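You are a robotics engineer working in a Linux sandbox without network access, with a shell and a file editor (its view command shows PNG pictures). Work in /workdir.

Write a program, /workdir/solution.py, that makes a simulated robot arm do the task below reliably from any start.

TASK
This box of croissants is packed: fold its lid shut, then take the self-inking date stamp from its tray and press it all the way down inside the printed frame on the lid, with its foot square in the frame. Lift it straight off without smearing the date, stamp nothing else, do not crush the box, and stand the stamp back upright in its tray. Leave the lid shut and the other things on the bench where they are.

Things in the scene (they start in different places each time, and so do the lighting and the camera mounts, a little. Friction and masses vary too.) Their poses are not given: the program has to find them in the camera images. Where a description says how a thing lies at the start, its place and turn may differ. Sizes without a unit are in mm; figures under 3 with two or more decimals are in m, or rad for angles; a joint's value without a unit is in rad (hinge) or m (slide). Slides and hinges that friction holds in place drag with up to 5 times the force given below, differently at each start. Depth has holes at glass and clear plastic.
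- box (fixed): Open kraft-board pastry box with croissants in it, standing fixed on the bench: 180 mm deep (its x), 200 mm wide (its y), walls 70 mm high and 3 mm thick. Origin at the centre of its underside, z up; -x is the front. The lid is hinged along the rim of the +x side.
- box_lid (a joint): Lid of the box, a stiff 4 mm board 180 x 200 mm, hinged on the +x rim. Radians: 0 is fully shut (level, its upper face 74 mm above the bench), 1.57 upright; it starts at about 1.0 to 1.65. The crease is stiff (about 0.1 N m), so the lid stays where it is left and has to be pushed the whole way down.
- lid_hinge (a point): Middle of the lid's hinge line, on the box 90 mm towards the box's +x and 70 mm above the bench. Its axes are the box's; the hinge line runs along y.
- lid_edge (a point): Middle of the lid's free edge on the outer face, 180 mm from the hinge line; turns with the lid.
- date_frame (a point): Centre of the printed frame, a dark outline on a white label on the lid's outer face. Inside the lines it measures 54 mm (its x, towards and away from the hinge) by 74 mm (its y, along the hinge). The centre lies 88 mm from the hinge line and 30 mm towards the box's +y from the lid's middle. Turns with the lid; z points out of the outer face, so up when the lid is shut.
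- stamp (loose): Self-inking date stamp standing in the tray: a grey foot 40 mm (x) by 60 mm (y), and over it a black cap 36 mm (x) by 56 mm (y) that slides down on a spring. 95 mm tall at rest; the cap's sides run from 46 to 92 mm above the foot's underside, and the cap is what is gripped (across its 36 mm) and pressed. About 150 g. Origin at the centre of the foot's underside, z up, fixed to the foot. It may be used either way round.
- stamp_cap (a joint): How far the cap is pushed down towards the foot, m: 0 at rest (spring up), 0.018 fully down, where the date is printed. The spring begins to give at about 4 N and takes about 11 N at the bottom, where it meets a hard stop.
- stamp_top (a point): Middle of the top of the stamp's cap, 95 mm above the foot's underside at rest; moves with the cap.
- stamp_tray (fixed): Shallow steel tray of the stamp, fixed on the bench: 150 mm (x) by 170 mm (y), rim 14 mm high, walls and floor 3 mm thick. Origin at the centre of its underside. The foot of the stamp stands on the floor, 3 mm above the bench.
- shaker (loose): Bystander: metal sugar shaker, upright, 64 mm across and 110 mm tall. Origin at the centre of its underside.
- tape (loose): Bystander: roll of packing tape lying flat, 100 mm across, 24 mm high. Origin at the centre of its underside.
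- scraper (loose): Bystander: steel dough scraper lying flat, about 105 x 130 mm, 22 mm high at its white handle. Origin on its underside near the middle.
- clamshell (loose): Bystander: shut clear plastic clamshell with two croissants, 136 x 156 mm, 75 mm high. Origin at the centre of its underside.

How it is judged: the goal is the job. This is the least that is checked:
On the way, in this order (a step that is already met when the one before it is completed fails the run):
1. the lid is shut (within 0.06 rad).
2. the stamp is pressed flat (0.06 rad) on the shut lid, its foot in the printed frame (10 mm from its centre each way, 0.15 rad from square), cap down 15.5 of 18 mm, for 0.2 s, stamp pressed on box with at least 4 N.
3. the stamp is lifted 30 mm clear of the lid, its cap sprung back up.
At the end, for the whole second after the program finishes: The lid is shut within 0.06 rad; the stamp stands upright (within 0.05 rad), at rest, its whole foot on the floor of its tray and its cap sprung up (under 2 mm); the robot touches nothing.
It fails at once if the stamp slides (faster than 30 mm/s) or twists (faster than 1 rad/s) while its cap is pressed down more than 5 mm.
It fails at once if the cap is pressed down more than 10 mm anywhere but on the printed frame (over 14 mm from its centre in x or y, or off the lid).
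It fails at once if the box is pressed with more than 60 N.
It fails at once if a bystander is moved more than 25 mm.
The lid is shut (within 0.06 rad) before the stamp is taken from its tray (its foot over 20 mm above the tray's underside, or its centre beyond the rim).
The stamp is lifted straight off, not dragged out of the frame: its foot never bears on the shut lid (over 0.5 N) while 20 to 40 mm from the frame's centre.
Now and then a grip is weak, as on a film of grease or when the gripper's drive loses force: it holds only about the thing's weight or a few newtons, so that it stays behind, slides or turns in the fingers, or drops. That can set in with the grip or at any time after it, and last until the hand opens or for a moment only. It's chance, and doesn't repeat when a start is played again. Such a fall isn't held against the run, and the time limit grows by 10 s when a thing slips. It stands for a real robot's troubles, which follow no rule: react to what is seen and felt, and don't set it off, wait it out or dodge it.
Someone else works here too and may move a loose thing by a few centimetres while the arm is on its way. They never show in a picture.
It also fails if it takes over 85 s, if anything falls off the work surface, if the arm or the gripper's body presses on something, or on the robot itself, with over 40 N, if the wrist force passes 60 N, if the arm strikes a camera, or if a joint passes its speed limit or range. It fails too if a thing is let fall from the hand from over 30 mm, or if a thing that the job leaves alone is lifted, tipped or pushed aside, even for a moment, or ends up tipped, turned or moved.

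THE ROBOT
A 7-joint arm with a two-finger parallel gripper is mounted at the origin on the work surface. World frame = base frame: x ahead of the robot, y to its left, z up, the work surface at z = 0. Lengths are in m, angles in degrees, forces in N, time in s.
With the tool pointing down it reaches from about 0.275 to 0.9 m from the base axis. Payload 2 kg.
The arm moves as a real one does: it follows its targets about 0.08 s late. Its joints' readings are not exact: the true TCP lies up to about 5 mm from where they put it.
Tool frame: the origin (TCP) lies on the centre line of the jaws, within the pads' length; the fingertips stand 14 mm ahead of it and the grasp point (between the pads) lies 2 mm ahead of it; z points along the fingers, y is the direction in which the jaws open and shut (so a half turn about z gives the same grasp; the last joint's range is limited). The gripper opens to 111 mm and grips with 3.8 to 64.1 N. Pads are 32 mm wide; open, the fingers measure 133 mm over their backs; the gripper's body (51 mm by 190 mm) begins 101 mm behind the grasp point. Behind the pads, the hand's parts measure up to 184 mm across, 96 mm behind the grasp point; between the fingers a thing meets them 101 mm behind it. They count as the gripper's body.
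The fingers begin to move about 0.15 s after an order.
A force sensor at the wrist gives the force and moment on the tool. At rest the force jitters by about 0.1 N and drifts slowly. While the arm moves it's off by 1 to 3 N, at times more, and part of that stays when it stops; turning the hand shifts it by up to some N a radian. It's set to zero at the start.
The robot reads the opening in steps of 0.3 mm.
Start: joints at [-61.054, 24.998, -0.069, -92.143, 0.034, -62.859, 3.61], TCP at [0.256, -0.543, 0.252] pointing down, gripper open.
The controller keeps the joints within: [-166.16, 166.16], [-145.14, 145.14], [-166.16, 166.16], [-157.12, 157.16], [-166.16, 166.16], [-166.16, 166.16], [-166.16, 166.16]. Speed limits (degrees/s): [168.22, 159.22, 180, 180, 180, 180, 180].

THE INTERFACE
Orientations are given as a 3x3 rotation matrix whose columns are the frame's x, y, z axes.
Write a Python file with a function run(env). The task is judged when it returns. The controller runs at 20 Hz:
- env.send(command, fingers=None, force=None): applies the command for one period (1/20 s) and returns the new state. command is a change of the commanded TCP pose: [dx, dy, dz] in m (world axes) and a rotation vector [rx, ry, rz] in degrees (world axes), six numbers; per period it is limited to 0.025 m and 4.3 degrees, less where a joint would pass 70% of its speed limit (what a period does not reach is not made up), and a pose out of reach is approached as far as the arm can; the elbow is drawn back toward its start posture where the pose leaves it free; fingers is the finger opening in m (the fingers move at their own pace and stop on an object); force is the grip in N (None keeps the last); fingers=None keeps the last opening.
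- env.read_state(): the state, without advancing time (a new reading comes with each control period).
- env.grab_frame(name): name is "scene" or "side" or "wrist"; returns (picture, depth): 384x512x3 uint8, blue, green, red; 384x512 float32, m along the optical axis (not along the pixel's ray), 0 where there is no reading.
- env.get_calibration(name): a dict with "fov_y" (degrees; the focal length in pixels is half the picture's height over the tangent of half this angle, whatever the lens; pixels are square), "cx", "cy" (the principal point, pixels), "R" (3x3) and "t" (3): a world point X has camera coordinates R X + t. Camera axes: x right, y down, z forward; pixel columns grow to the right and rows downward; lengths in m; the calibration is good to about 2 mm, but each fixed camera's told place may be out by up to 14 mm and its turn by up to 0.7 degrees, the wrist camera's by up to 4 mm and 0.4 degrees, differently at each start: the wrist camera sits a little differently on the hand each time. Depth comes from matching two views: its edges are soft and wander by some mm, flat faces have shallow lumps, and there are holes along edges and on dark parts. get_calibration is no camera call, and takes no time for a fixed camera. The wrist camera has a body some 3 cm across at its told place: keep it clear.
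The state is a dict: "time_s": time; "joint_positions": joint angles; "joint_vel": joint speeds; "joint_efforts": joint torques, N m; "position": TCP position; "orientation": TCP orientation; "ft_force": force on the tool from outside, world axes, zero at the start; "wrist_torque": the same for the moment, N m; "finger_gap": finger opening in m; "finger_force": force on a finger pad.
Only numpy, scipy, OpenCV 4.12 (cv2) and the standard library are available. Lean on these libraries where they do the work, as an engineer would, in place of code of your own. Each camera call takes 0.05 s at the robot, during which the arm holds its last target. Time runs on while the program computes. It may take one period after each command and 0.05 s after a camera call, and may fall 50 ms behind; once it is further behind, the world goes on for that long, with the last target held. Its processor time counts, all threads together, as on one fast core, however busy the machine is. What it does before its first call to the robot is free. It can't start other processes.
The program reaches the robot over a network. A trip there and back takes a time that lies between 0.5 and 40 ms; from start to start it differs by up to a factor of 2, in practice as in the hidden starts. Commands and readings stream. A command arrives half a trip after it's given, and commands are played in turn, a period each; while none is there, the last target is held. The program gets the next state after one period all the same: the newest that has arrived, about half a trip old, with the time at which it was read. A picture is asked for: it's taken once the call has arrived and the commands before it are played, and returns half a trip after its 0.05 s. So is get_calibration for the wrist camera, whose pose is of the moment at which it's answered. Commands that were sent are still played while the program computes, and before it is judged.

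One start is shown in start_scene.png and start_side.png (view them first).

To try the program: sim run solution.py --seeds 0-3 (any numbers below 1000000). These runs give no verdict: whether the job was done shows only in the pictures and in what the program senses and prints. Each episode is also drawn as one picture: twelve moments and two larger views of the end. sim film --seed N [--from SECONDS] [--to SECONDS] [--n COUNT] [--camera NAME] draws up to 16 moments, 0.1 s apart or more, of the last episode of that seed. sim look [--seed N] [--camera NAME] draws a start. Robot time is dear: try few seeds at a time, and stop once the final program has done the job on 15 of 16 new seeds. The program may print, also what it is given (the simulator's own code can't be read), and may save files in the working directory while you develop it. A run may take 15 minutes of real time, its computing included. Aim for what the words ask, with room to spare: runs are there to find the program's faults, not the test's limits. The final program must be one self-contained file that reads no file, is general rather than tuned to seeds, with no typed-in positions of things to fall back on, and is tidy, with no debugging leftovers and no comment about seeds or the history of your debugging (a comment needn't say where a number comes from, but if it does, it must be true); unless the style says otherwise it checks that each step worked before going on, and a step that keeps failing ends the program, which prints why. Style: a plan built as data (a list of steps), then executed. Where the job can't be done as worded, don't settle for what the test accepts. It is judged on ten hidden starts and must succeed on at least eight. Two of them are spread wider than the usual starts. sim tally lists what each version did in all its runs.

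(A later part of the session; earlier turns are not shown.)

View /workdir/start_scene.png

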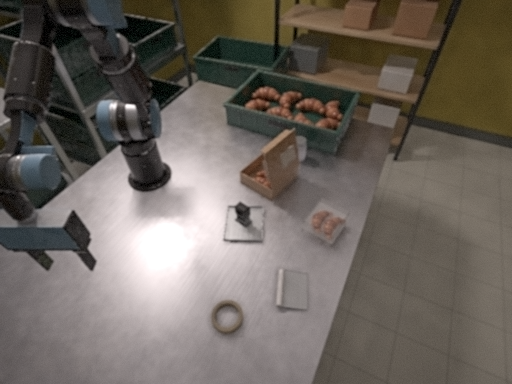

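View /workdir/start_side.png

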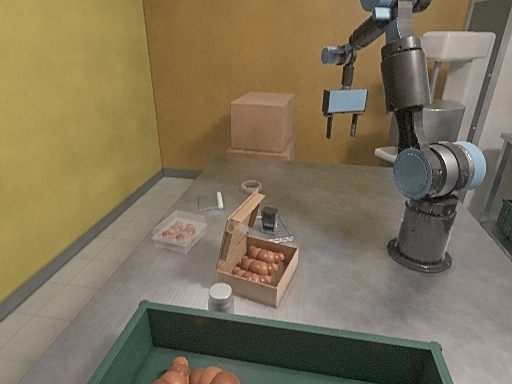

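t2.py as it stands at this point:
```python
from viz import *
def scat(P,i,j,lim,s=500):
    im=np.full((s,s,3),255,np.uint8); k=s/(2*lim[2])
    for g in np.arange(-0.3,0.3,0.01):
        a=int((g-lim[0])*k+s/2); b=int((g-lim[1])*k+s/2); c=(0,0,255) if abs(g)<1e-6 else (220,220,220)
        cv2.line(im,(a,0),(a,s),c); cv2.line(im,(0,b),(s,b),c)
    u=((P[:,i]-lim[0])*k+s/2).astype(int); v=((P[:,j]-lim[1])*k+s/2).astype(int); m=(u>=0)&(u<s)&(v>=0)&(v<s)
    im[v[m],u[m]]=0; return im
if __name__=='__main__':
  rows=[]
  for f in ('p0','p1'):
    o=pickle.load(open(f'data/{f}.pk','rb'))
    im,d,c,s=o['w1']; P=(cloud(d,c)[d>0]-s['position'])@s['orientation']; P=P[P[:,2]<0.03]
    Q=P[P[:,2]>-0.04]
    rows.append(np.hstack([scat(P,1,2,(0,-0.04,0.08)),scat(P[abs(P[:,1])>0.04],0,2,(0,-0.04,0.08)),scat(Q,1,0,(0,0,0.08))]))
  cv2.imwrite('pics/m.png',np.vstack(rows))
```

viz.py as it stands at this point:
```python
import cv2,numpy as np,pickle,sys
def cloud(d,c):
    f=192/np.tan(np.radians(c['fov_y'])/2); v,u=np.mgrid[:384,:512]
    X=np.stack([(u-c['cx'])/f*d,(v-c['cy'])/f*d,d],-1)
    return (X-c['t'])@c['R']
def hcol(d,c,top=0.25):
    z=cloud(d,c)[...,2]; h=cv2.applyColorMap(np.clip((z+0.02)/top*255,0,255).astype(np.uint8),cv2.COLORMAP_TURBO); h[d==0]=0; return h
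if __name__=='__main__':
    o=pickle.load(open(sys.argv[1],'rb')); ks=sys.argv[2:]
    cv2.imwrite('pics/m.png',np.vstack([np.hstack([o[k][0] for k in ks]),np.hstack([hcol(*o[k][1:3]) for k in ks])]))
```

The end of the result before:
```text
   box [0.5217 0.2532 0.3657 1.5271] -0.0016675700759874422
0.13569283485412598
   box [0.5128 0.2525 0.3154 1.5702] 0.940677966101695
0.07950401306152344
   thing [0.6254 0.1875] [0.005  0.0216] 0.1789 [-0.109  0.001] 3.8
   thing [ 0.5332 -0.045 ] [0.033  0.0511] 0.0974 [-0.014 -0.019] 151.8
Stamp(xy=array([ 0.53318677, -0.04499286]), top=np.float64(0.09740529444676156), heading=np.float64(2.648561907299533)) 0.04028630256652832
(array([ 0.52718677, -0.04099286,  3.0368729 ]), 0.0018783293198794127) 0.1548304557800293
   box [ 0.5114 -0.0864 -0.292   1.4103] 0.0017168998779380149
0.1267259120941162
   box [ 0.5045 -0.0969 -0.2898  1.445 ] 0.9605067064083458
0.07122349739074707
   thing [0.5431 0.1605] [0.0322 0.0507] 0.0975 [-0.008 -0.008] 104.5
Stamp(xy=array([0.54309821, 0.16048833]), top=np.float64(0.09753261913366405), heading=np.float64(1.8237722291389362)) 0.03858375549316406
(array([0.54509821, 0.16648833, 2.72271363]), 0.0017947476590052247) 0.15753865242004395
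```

```bash
cd /workdir; cat solution.py rec.py > dev.py; sim run dev.py --seeds 1-2
```

```text
seed 1: ran (36.64 s, 0.52 s of it while the program computed)
  peaks (forces smoothed over 0.04 s; joint_speed as a share of its limit): {'wrist_N': 19.82, 'joint_speed': 0.4}
  printed:
      0.0 s survey
       box [0.5235 0.2534 0.3605 1.5132] -0.0017379557177171039
      0.0 s measure_box
       box [0.52   0.253  0.3214 1.5303] 0.9502762430939227
      4.2 s fold_lid
       lid level 0.07144946788248431 True 13.597454699384368
     10.1 s find_frame
       frame [0.5189 0.2815 0.3127] 0.8123785257339478 [0.008  0.0274] -0.00872664625997166 0.000804945565995624 0.07233276524487546
     12.2 s search_stamp
       cand [0.467 0.505] [0.078 0.534] 0.133 29.0 10045
       cand [ 0.53  -0.051] [0.043 0.103] 0.102 33.0 248
       cand [0.629 0.511] [0.046 0.207] 0.142 47.0 682
       cand [ 0.543 -0.046] [0.038 0.053] 0.101 56.0 189
       cand [0.433 0.501] [0.026 0.145] 0.133 57.0 371
       cand [0.266 0.509] [0.035 0.13 ] 0.134 65.0 290
       cand [0.575 0.58 ] [0.091 0.178] 0.083 77.0 1382
       cand [0.544 0.431] [0.069 0.084] 0.113 88.5 498
       cand [0.566 0.433] [0.046 0.071] 0.125 98.0 136
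       cand [0.62  0.623] [0.037 0.042] 0.081 106.0 32
       thing [ 0.5363 -0.0497] [0.0325 0.0508] 0.0975 [ 0.003 -0.015] 153.6
       tray [ 0.5303 -0.0457  3.0369] 0.0019191703759133816
     14.2 s grip_stamp
       thing [ 0.5328 -0.046 ] [0.0337 0.0541] 0.0961 [-0.003  0.015] 150.7
       hold [ -2.  -27.5   1.9] 0.95
       grip 0.035868 49.842034578323364 0.0685189704017691
     18.5 s lift_stamp
       hold [ -2.2 -27.1   2.9] 0.95
     19.1 s carry_to_frame
       hold [ -2.1 -27.6  -3.3] 0.95
     22.4 s press
       hold [ -2.2 -27.6  -1. ] 0.95
       press 0.138889069297092 0.13933119618370574 0.018046565017034957 19.159447919547105
       hold [ -2.1 -27.5   3.8] 0.95
     26.3 s lift_off
       hold [ -2.1 -27.5   2.7] 0.94
     27.6 s carry_to_tray
       hold [ -1.6 -27.4   1.8] 0.95
     30.1 s set_down
       hold [ -2.  -27.6  -0.1] 0.94
       down 0.07063147068897163 0.06859425199120736 True
     34.2 s check_end
       thing [ 0.5304 -0.0461] [0.0326 0.0521] 0.0974 [ 0.002 -0.005] 107.9
    rec 2
seed 2: ran (33.74 s, 0.5 s of it while the program computed)
  peaks (forces smoothed over 0.04 s; joint_speed as a share of its limit): {'wrist_N': 26.23, 'joint_speed': 0.4}
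  printed:
      0.0 s survey
       box [ 0.5121 -0.0864 -0.3068  1.4032] 0.0017584043177703707
      0.0 s measure_box
       box [ 0.5046 -0.0965 -0.2862  1.4433] 0.962234461054288
      3.0 s fold_lid
       lid level 0.07160839097279792 True 17.503650075321616
      8.7 s find_frame
       frame [ 0.5191 -0.0721 -0.2862] 0.7734278440475464 [0.007  0.0275] 0.0 -0.0031733680121746716 0.07163888675444054
     10.8 s search_stamp
       cand [0.463 0.507] [0.051 0.525] 0.133 54.0 1657
       cand [0.473 0.463] [0.134 0.543] 0.134 59.0 10714
       cand [0.538 0.174] [0.04  0.063] 0.1 64.0 139
       cand [0.562 0.175] [0.038 0.054] 0.101 65.0 258
       cand [0.442 0.767] [0.025 0.051] 0.069 70.0 40
       cand [0.254 0.812] [0.047 0.109] 0.086 81.0 144
       cand [0.237 0.667] [0.041 0.113] 0.167 91.0 124
       cand [0.364 0.776] [0.068 0.084] 0.081 100.5 126
       cand [0.378 0.646] [0.046 0.123] 0.081 102.0 129
       cand [0.582 0.603] [0.079 0.162] 0.084 116.0 1182
       cand [0.614 0.624] [0.039 0.045] 0.081 117.0 41
       cand [0.564 0.43 ] [0.053 0.06 ] 0.112 128.5 204
       thing [0.5465 0.162 ] [0.032  0.0515] 0.0973 [-0.013  0.001] 102.5
       tray [0.5465 0.164  2.7227] 0.001746414229273796
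     12.6 s grip_stamp
       thing [0.5464 0.1631] [0.0333 0.0533] 0.0953 [ 0.003 -0.011] 104.4
       hold [ -2.9 -27.2  -2.3] 0.96
       grip 0.035868 49.95985150337219 0.06750317876623552
     15.7 s lift_stamp
       hold [ -2.9 -27.1  -3.7] 0.95
     16.3 s carry_to_frame
       hold [ -2.8 -27.3  -3.6] 0.95
     19.3 s press
       hold [ -2.9 -27.5  -3.4] 0.94
       press 0.13933823259912484 0.13852453414839713 0.018142077641584542 25.3142129734745
       hold [ -2.8 -27.4  -0.9] 0.94
     23.4 s lift_off
       hold [ -2.9 -27.3  -5.2] 0.95
     24.6 s carry_to_tray
       hold [ -3.2 -27.3  -1.9] 0.94
     26.7 s set_down
       hold [ -2.9 -27.4  -2.9] 0.95
       down 0.07067881342473599 0.06719490769775807 True
     30.9 s check_end
       thing [0.548  0.1635] [0.0333 0.0532] 0.0973 [-0.007 -0.002] 73.1
    rec 3
seed 1 drawn, picture: /workdir/pics/film_4_1.png
seed 2 drawn, picture: /workdir/pics/film_4_2.png
2 run
```

```bash
cd /workdir; cat > sheet.py <<'E'
import sys,pickle,cv2,numpy as np
fr,st=pickle.load(open(f'data/r{sys.argv[1]}.pk','rb'))
idx=[int(a) for a in sys.argv[2:]] or [i for i,f in enumerate(fr) if f[4]=='wrist']
ims=[]
for i in idx:
    im=fr[i][0].copy(); im=(255*(im/255.)**0.7).astype(np.uint8); cv2.putText(im,f"{i} t={fr[i][3]['time_s']:.1f}",(5,375),0,0.6,(0,255,255),2); ims.append(im)
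n=4 if len(ims)>9 else 3
while len(ims)%n: ims.append(ims[0]*0)
cv2.imwrite('pics/m.png',np.vstack([np.hstack(ims[i:i+n]) for i in range(0,len(ims),n)]))
E
python3 sheet.py 2; python3 -c "
import pickle,numpy as np
fr,st=pickle.load(open('data/r3.pk','rb'))
for s,c,f in st:
    t=s['time_s']
    if 4.5<t<8.7 or 20.2<t<24 or 28<t<29.6: print(round(t,2),(s['position']*1000).round(2),s['ft_force'].round(1),(c[2]*1000).round(2),round(s['finger_force'],1))
"
```

View /workdir/pics/m.png

View /workdir/pics/film_4_2.png

```text
4.53 [ 627.87 -131.03  237.18] [-1.2  1.8 -0.1] -4.78 0.0
4.58 [ 627.83 -131.1   231.31] [ 0.3  2.1 -0.8] -3.0 0.0
4.62 [ 627.82 -131.16  227.5 ] [ 0.   1.  -0.5] -1.21 0.0
4.67 [ 627.79 -131.05  225.71] [ 0.1  1.5 -0.4] 0.0 0.0
4.72 [ 627.88 -131.02  225.62] [0.7 1.3 0.6] 0.0 0.0
4.78 [ 627.73 -130.97  225.84] [0.7 1.4 0.1] 0.0 0.0
4.83 [ 627.6  -130.94  226.21] [ 0.2  1.8 -0.1] 0.0 0.0
4.88 [ 627.59 -130.91  226.63] [0.5 1.3 0.2] 0.09 0.0
4.92 [ 627.6  -130.84  227.07] [0.3 1.2 0. ] 0.18 0.0
4.97 [ 627.01 -130.62  227.43] [ 0.5  1.1 -0.4] 0.21 0.0
5.03 [ 624.96 -129.99  227.48] [ 0.7  1.2 -0.4] 0.2 0.0
5.08 [ 621.52 -129.03  227.44] [ 0.9  1.4 -0.7] 0.17 0.0
5.12 [ 617.08 -127.78  227.46] [ 0.7  0.5 -0.4] 0.06 0.0
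5.17 [ 611.88 -126.27  227.64] [ 0.5  1.  -0.6] -0.05 0.0
5.22 [ 605.93 -124.51  227.82] [ 0.6  1.4 -0.7] -0.33 0.0
5.28 [ 599.58 -122.62  228.01] [0.7 1.7 0.3] -0.63 0.0
5.33 [ 593.59 -120.8   228.04] [ 3.   1.  -2.2] -0.91 1.1
5.38 [ 588.18 -119.15  227.79] [ 2.3  1.2 -2.3] -1.2 1.1
5.42 [ 582.29 -117.36  227.04] [ 2.5  1.1 -1.5] -1.48 1.1
5.47 [ 576.24 -115.6   225.8 ] [ 2.8 -0.1 -1.9] -1.76 1.1
5.53 [ 570.24 -113.84  224.16] [ 1.4  0.3 -1.4] -2.05 1.1
5.58 [ 564.34 -112.11  222.24] [ 2.1  1.2 -1. ] -2.31 1.1
5.62 [ 558.53 -110.41  220.06] [ 2.7  0.4 -0.9] -2.58 1.1
5.67 [ 552.83 -108.75  217.63] [ 3.3 -0.1 -1.6] -2.84 1.1
5.72 [ 547.25 -107.12  214.95] [ 3.5 -0.3 -0.3] -3.1 1.1
5.78 [ 541.78 -105.51  212.01] [ 3.1 -0.4  0.1] -3.36 1.1
5.83 [ 536.45 -103.96  208.83] [ 3.   0.2 -0.8] -3.6 1.1
5.88 [ 531.25 -102.44  205.4 ] [ 3.3 -1.3 -0.2] -3.84 1.1
5.92 [ 526.19 -100.95  201.71] [ 2.2 -1.1  0.2] -4.06 1.1
5.97 [521.28 -99.53 197.78] [ 2.3  0.5 -0.2] -4.29 1.1
6.03 [516.52 -98.14 193.62] [2.3 0.3 0.9] -4.5 1.1
6.08 [511.95 -96.79 189.26] [ 1.4 -0.   1.5] -4.7 1.1
6.12 [507.53 -95.5  184.66] [ 2.3 -0.1  1.1] -4.91 1.1
6.17 [503.35 -94.25 180.02] [2.4 0.4 1. ] -5.08 1.1
6.22 [499.52 -93.11 175.38] [ 2.  -0.3  0.8] -5.26 1.0
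6.28 [495.89 -92.04 170.52] [ 2.  -1.6  1. ] -5.42 1.0
6.33 [492.34 -91.02 165.32] [1.6 0.3 1.2] -5.57 1.0
6.38 [488.97 -90.03 159.85] [1.3 0.7 1.3] -5.72 1.0
6.42 [485.78 -89.1  154.15] [ 1.2 -0.2  1.5] -5.84 1.0
6.47 [482.82 -88.23 148.3 ] [1.3 0.9 2.6] -5.97 1.0
6.53 [480.12 -87.44 142.31] [ 1.3 -0.5  1.6] -6.07 1.0
6.58 [477.68 -86.73 136.23] [0.7 0.2 1.2] -6.16 1.1
6.62 [475.5  -86.08 130.05] [-0.6 -0.4  2.1] -6.03 1.0
6.67 [473.58 -85.51 123.88] [-0.6  0.4  1.3] -5.17 1.0
6.72 [471.96 -85.04 118.02] [0.8 1.6 1.3] -4.31 1.0
6.78 [470.77 -84.65 112.81] [0.6 1.2 1.3] -3.41 1.0
6.83 [469.92 -84.39 108.42] [1.2 0.6 2. ] -2.52 1.0
6.88 [469.35 -84.21 104.95] [0.7 0.2 2.6] -1.61 1.0
6.92 [468.99 -84.12 102.51] [0.7 0.4 2.2] -0.7 1.0
6.97 [468.79 -84.05 101.11] [0.1 0.3 1.5] -0.6 1.0
7.03 [468.75 -84.06 100.5 ] [-0.   0.9  2. ] -0.6 1.0
7.08 [468.74 -84.06 100.22] [-0.6  0.8  2.2] -0.6 1.0
7.12 [468.72 -84.07  99.91] [-0.8  0.9  2.4] -0.6 1.0
7.17 [468.66 -84.04  99.42] [-1.1  1.1  2.4] -0.6 1.0
7.22 [468.6  -84.02  98.79] [-1.6  1.1  2.4] -0.6 1.0
7.28 [468.53 -84.    98.05] [-1.6  0.6  3. ] -0.6 1.0
7.33 [468.47 -83.99  97.26] [-2.   1.1  2.3] -0.6 1.0
7.38 [468.41 -83.96  96.47] [-2.1  1.4  2.4] -0.6 1.0
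7.42 [468.38 -83.95  95.73] [-2.   0.9  2.2] -0.6 1.0
7.47 [468.37 -83.92  95.04] [-2.   1.1  2.3] -0.6 1.0
7.53 [468.37 -83.92  94.4 ] [-1.9  1.5  2.6] -0.6 1.0
7.58 [468.4  -83.88  93.78] [-1.9  1.4  2.4] -0.6 1.0
7.62 [468.46 -83.89  93.19] [-2.2  1.5  2.3] -0.6 1.0
7.67 [468.54 -83.88  92.61] [-2.   1.4  2.3] -0.6 1.0
7.72 [468.59 -83.86  92.01] [-2.2  1.4  1.8] -0.6 1.0
7.78 [468.64 -83.88  91.43] [-2.3  2.   2. ] -0.6 1.0
7.83 [468.65 -83.87  90.82] [-2.4  1.7  2.3] -0.6 1.0
7.88 [468.7  -83.87  90.23] [-2.4  1.7  2.3] -0.6 1.0
7.92 [468.72 -83.88  89.63] [-2.5  1.9  2.3] -0.6 1.0
7.97 [468.71 -83.89  89.03] [-2.5  1.9  2.5] -0.6 1.0
8.03 [468.74 -83.89  88.43] [-2.2  2.   2.4] -0.6 1.0
8.07 [468.75 -83.89  87.82] [-2.3  2.3  2.7] -0.6 1.0
8.12 [468.77 -83.89  87.23] [-1.9  2.4  2.6] -0.6 1.0
8.18 [468.76 -83.89  86.63] [-2.1  2.   2.3] -0.6 1.0
8.22 [468.81 -83.92  86.04] [-2.4  2.2  2.6] -0.6 1.2
8.28 [468.81 -83.93  85.61] [-3.4  3.8 17.7] -0.6 8.8
8.32 [468.8  -83.96  85.41] [-4.5  5.2 26.7] 0.0 13.4
8.38 [468.83 -83.96  85.43] [-5.5  5.1 23.9] 1.88 12.0
8.43 [468.8  -83.94  85.67] [-2.1  3.4 11.7] 3.75 5.9
8.47 [468.76 -83.93  86.93] [ 1.1  0.9 -0.5] 5.63 0.0
8.53 [467.94 -83.89  90.25] [ 0.9  1.2 -1.3] 7.5 0.0
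8.57 [467.19 -83.82  96.17] [-0.   1.  -1.7] 5.63 0.0
8.62 [467.8  -83.9  103.48] [ 0.   1.3 -0.7] 3.75 0.0
8.68 [469.21 -84.03 110.28] [0.6 2.  1.2] 1.88 0.0
20.24 [519.35 -70.38 147.12] [-2.6  2.7 -1.5] 0.0 50.0
20.29 [519.45 -70.24 147.18] [-2.7  2.5 -1.4] 0.0 50.0
20.34 [519.55 -70.2  147.35] [-2.5  2.4 -1.4] 0.0 50.0
20.39 [519.59 -70.26 147.53] [-2.6  2.8 -1.5] 0.0 50.0
20.5 [519.62 -70.34 147.82] [-2.6  2.8 -1.4] 0.0 50.0
20.55 [519.63 -70.4  147.89] [-2.6  2.5 -1.4] 0.0 50.0
20.6 [519.6  -70.45 147.88] [-2.6  2.7 -1.4] 0.0 50.0
20.65 [519.59 -70.43 147.84] [-2.7  2.7 -1.3] -0.75 50.0
20.7 [519.7  -70.41 147.66] [-2.4  3.  -1.5] -0.75 50.0
20.75 [519.85 -70.42 147.37] [-2.5  2.9 -1.3] -0.75 50.0
20.8 [519.94 -70.43 146.94] [-2.6  2.7 -1.2] -0.75 50.0
20.85 [519.92 -70.46 146.3 ] [-2.6  2.5 -1.2] -0.75 50.0
20.9 [519.87 -70.49 145.43] [-2.9  2.1 -1.1] -0.75 50.0
20.95 [519.78 -70.5  144.44] [-2.4  2.4 -1.2] -0.75 50.0
21.0 [519.69 -70.51 143.43] [-2.4  2.8 -1.1] -0.75 50.0
21.05 [519.61 -70.51 142.44] [-2.5  3.1 -0.9] -0.75 50.0
21.1 [519.57 -70.49 141.54] [-2.3  3.1 -1.3] -0.75 50.0
21.15 [519.54 -70.49 140.71] [-2.8  2.6 -1.4] -0.75 50.0
21.2 [519.55 -70.5  139.93] [-2.9  2.8 -1.3] -0.75 50.0
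21.25 [519.56 -70.51 139.19] [-2.8  2.9 -1.4] -0.75 50.0
21.3 [519.57 -70.48 138.52] [-3.5  4.   3.9] -0.75 50.0
21.35 [519.59 -70.49 137.96] [-3.8  3.6  4.2] -1.0 50.0
21.4 [519.58 -70.48 137.24] [-4.   3.5  4.1] -1.0 50.0
21.45 [519.56 -70.48 136.3 ] [-4.3  3.4  4.8] -1.0 50.0
21.5 [519.55 -70.48 135.26] [-3.7  3.7  5.1] -1.0 50.0
21.55 [519.55 -70.46 134.14] [-4.   3.7  5.4] -1.0 50.0
21.6 [519.55 -70.48 133.08] [-4.5  3.7  6.1] -1.0 50.0
21.65 [519.55 -70.45 132.05] [-4.6  3.7  6.6] -1.0 50.0
21.7 [519.53 -70.45 131.05] [-4.5  3.6  7.4] -1.0 50.0
21.75 [519.53 -70.44 130.07] [-4.6  3.7  7.4] -1.0 50.0
21.8 [519.53 -70.44 129.12] [-4.5  3.7  7.4] -1.0 50.0
21.85 [519.52 -70.43 128.15] [-4.4  3.5  7.9] -1.0 50.0
21.9 [519.51 -70.43 127.19] [-4.6  3.5  8.7] -1.0 50.0
21.95 [519.5  -70.42 126.22] [-4.7  3.7  8.8] -1.0 50.0
22.0 [519.5  -70.42 125.26] [-4.5  3.9  9. ] -0.31 50.0
22.05 [519.51 -70.41 124.52] [-4.4  3.9  9.4] -0.25 50.0
22.1 [519.5  -70.41 124.09] [-4.7  4.1  9.5] -0.25 50.0
22.15 [519.5  -70.42 123.88] [-4.9  4.3  9.9] -0.25 50.0
22.2 [519.51 -70.41 123.74] [-5.1  4.3  9.8] -0.25 50.0
22.25 [519.5  -70.41 123.58] [-5.1  4.2  9.8] -0.25 50.0
22.3 [519.5  -70.41 123.4 ] [-4.9  4.4  9.9] -0.25 50.0
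22.35 [519.5  -70.42 123.18] [-5.   4.4  9.9] -0.25 50.0
22.4 [519.48 -70.4  122.92] [-5.1  4.2 10.2] -0.25 50.0
22.45 [519.49 -70.39 122.67] [-5.2  4.3 10.1] -0.25 50.0
22.5 [519.49 -70.39 122.42] [-5.3  4.2 10.1] -0.25 50.0
22.55 [519.49 -70.4  122.17] [-5.1  4.2 10.1] -0.25 50.0
22.6 [519.49 -70.39 121.93] [-5.3  4.  10.3] -0.25 50.0
22.65 [519.49 -70.39 121.68] [-5.4  4.2 10.5] -0.25 50.0
22.7 [519.48 -70.39 121.44] [-5.3  4.4 10.8] -0.25 50.0
22.75 [519.47 -70.39 121.19] [-5.5  4.4 10.7] -0.25 50.0
22.8 [519.49 -70.39 120.96] [-5.6  4.2 10.8] -0.25 50.0
22.85 [519.48 -70.39 120.71] [-5.4  4.5 10.8] -0.25 50.0
22.9 [519.49 -70.39 120.55] [-6.3  5.  16. ] -0.25 50.0
22.95 [519.48 -70.41 120.48] [-6.5  5.6 18.7] -0.25 50.0
23.0 [519.5  -70.4  120.47] [-7.2  5.5 20. ] 0.0 50.0
23.05 [519.53 -70.4  120.47] [-7.6  5.7 20.5] 0.0 50.0
23.1 [519.52 -70.41 120.45] [-7.7  5.8 21. ] 0.0 50.0
23.15 [519.54 -70.41 120.44] [-8.1  5.7 21.7] 0.0 50.0
23.2 [519.55 -70.42 120.44] [-8.1  6.  22.5] 0.0 50.0
23.25 [519.53 -70.4  120.41] [-8.2  6.1 23.2] 0.0 50.0
23.3 [519.54 -70.41 120.4 ] [-8.5  6.1 23.9] 0.0 50.0
23.35 [519.55 -70.41 120.38] [-8.7  6.2 24.6] 0.0 50.0
23.46 [519.55 -70.42 120.37] [-9.1  6.4 25.6] 0.36 50.0
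23.51 [519.55 -70.41 120.37] [-8.6  6.4 25.3] 0.71 50.0
23.56 [519.52 -70.42 120.44] [-7.   5.7 21. ] 1.07 50.0
23.61 [519.5  -70.39 120.66] [-4.9  4.6 10.3] 1.43 50.0
23.66 [519.47 -70.39 121.24] [-3.4  4.4  9.7] 1.79 50.0
23.71 [519.47 -70.4  122.43] [-3.1  4.3  9.2] 2.14 50.0
23.76 [519.49 -70.41 124.24] [-2.9  4.6  8.7] 2.5 50.0
23.81 [519.51 -70.41 126.5 ] [-3.2  3.5  8.2] 2.5 50.0
23.86 [519.54 -70.43 129.03] [-2.6  3.6  6.9] 2.5 50.0
23.91 [519.55 -70.43 131.62] [-3.3  3.6  6. ] 2.5 50.0
23.96 [519.56 -70.46 134.17] [-2.9  3.2  4.6] 2.5 50.0
28.02 [546.84 165.79  80.82] [-2.6  2.7 -1.3] 0.0 50.0
28.07 [546.86 165.83  81.  ] [-2.6  2.5 -1.1] 0.0 50.0
28.18 [546.86 165.85  81.17] [-2.4  2.6 -1.4] 0.0 50.0
28.23 [546.84 165.86  81.18] [-2.3  2.6 -1.2] 0.0 50.0
28.27 [546.82 165.86  81.18] [-2.6  2.6 -1.3] 0.0 50.0
28.32 [546.79 165.84  81.2 ] [-2.6  2.5 -1.2] -0.6 50.0
28.38 [546.94 165.85  81.22] [-2.4  2.7 -1.2] -0.6 50.0
28.43 [547.3  165.99  81.19] [-2.2  2.7 -1. ] -0.6 50.0
28.48 [547.59 166.09  80.92] [-2.1  2.8 -1.1] -0.6 50.0
28.52 [547.73 166.17  80.35] [-2.3  2.7 -1.2] -0.6 50.0
28.57 [547.79 166.2   79.6 ] [-2.4  2.5 -1.2] -0.6 50.0
28.62 [547.82 166.22  78.76] [-2.3  2.7 -1.5] -0.6 50.0
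28.68 [547.84 166.24  77.92] [-1.9  2.5 -1.1] -0.6 50.0
28.73 [547.73 166.19  77.1 ] [-1.9  2.6 -1.1] -0.6 50.0
28.77 [547.56 166.11  76.33] [-2.5  2.9 -1.3] -0.6 50.0
28.82 [547.38 166.04  75.59] [-2.3  2.6 -1.1] -0.6 50.0
28.88 [547.31 166.01  74.95] [-2.4  2.9 -1.2] -0.6 50.0
28.93 [547.25 165.98  74.32] [-2.6  3.  -1.3] -0.6 50.0
28.98 [547.23 165.98  73.73] [-2.2  2.8 -1.2] -0.6 50.0
29.02 [547.21 165.98  73.13] [-2.6  2.6 -1.4] -0.6 50.0
29.07 [547.19 165.98  72.52] [-2.3  2.4 -1.3] -0.6 50.0
29.12 [547.18 165.96  71.91] [-2.4  2.5 -1.4] -0.6 50.0
29.18 [547.15 165.95  71.29] [-2.6  2.5 -1.1] -0.6 50.0
29.23 [547.16 165.95  70.69] [-2.6  2.  -0.9] -0.6 50.0
29.27 [547.13 165.94  70.08] [-2.5  2.4 -1.5] -0.6 50.0
29.32 [547.12 165.94  69.47] [-2.4  2.6 -1.6] -0.6 50.0
29.38 [547.11 165.94  68.87] [-2.4  2.7 -0.9] -0.6 50.0
29.43 [547.12 165.95  68.26] [-2.3  2.5 -1.3] -0.6 50.0
29.48 [547.11 165.94  67.66] [-2.3  2.8 -0.6] -0.6 50.0
29.52 [547.11 165.93  67.19] [-3.4  3.1  3.9] -0.6 50.0
29.57 [547.1  165.94  66.77] [-3.8  2.7  4. ] 0.0 50.0
```

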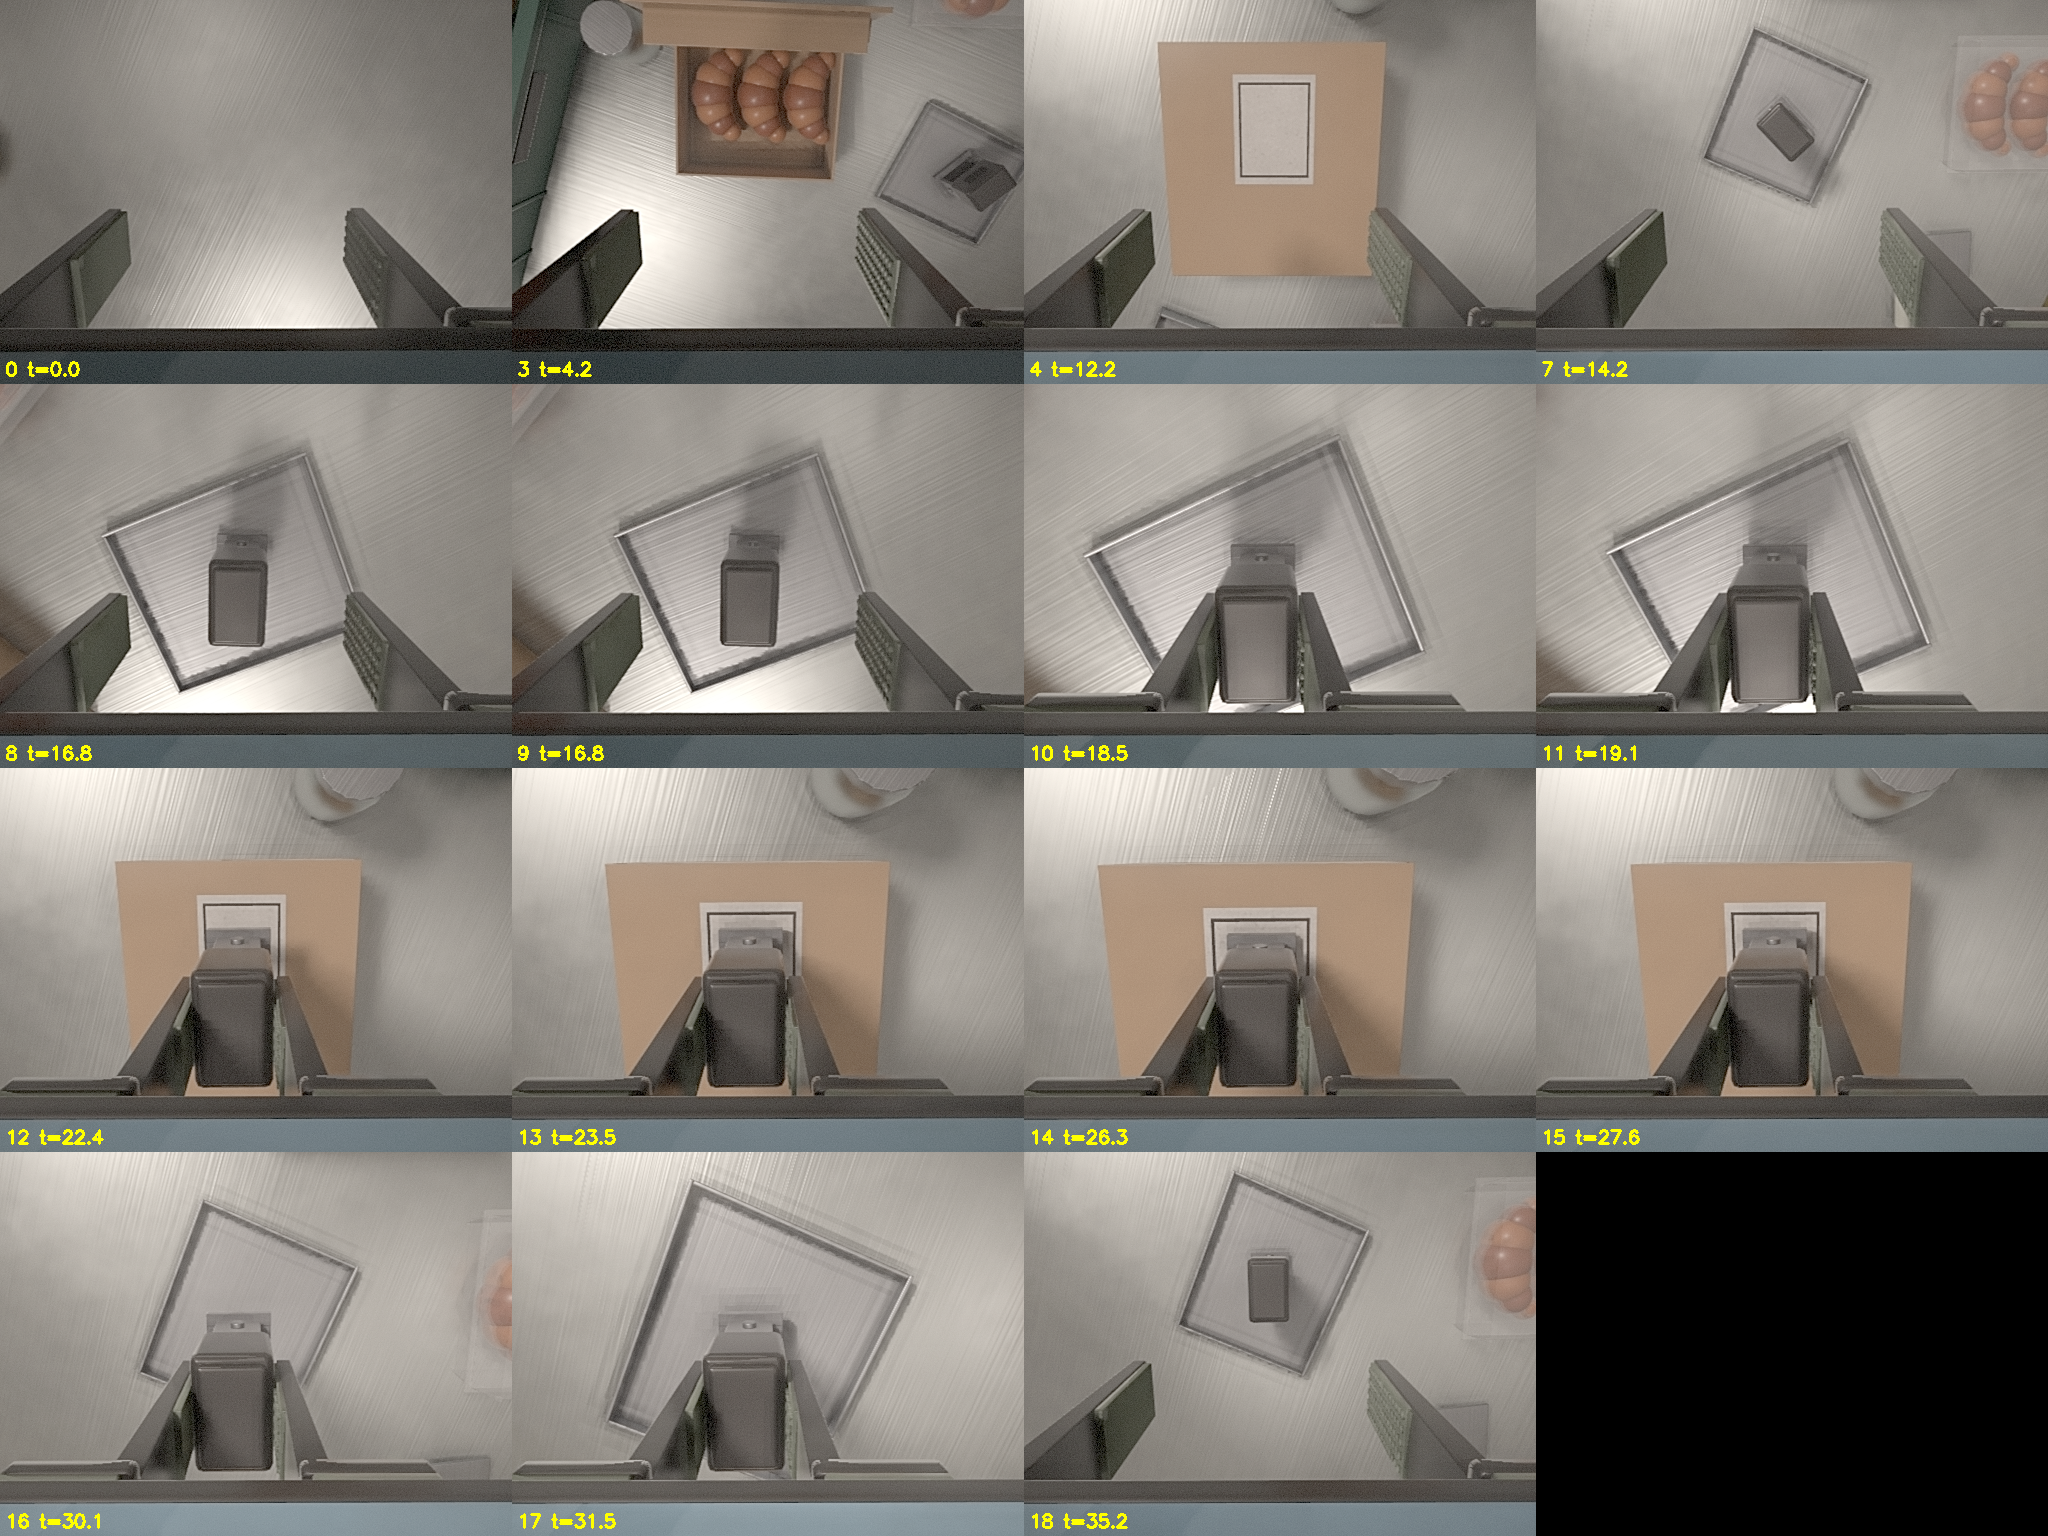

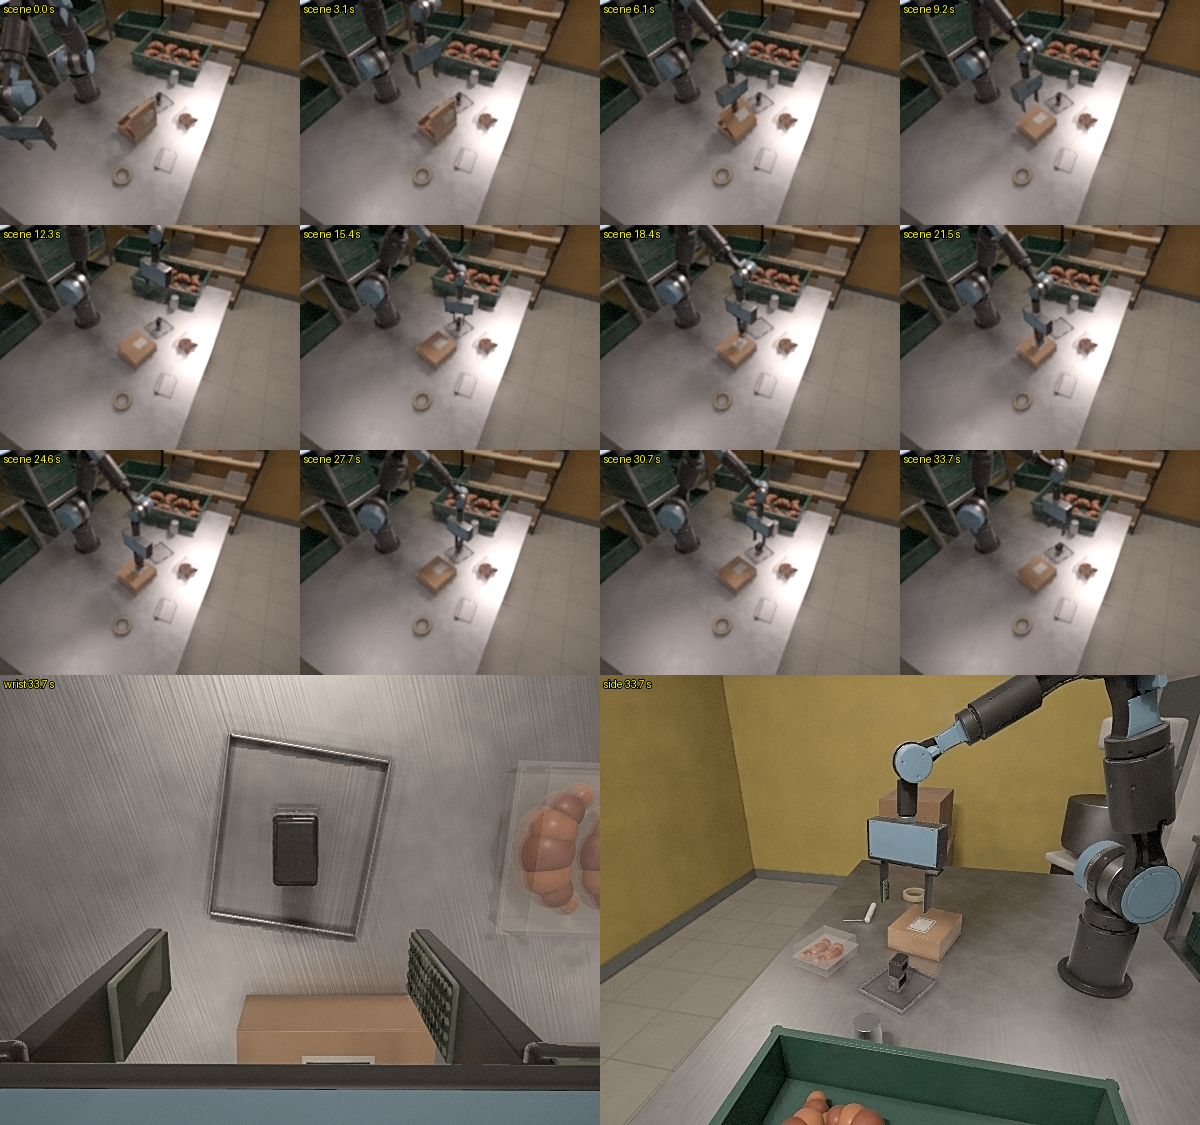

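```bash
cd /workdir; cat > t5.py <<'E'
import pickle,sys
from t2 import *
rows=[]
for k in (2,3):
    fr,st=pickle.load(open(f'data/r{k}.pk','rb'))
    im,d,c,s,_=fr[14]; P=(cloud(d,c)-s['position'])@s['orientation']; g=im.mean(2)
    Q=P[d>0]; a=scat(Q[abs(Q[:,1])<0.01],0,2,(0,0.01,0.06))
    lid=(d>0)&(P[...,2]>0.046)&(P[...,2]<0.056)&(g<70)
    foot=(d>0)&(P[...,2]>0.03)&(P[...,2]<0.046)
    b=np.minimum(scat(P[lid],1,0,(0,0,0.06)),scat(P[foot],1,0,(0,0,0.06))|np.uint8([0,140,0]))
    im,d,c,s,_=fr[13]; P=(cloud(d,c)-s['position'])@s['orientation'];Q=P[d>0]
    rows.append(np.hstack([a,b,scat(Q[abs(Q[:,1])<0.01],0,2,(0,0.02,0.06))]))
cv2.imwrite('pics/m.png',np.vstack(rows))
E
python3 t5.py
```

View /workdir/pics/m.png

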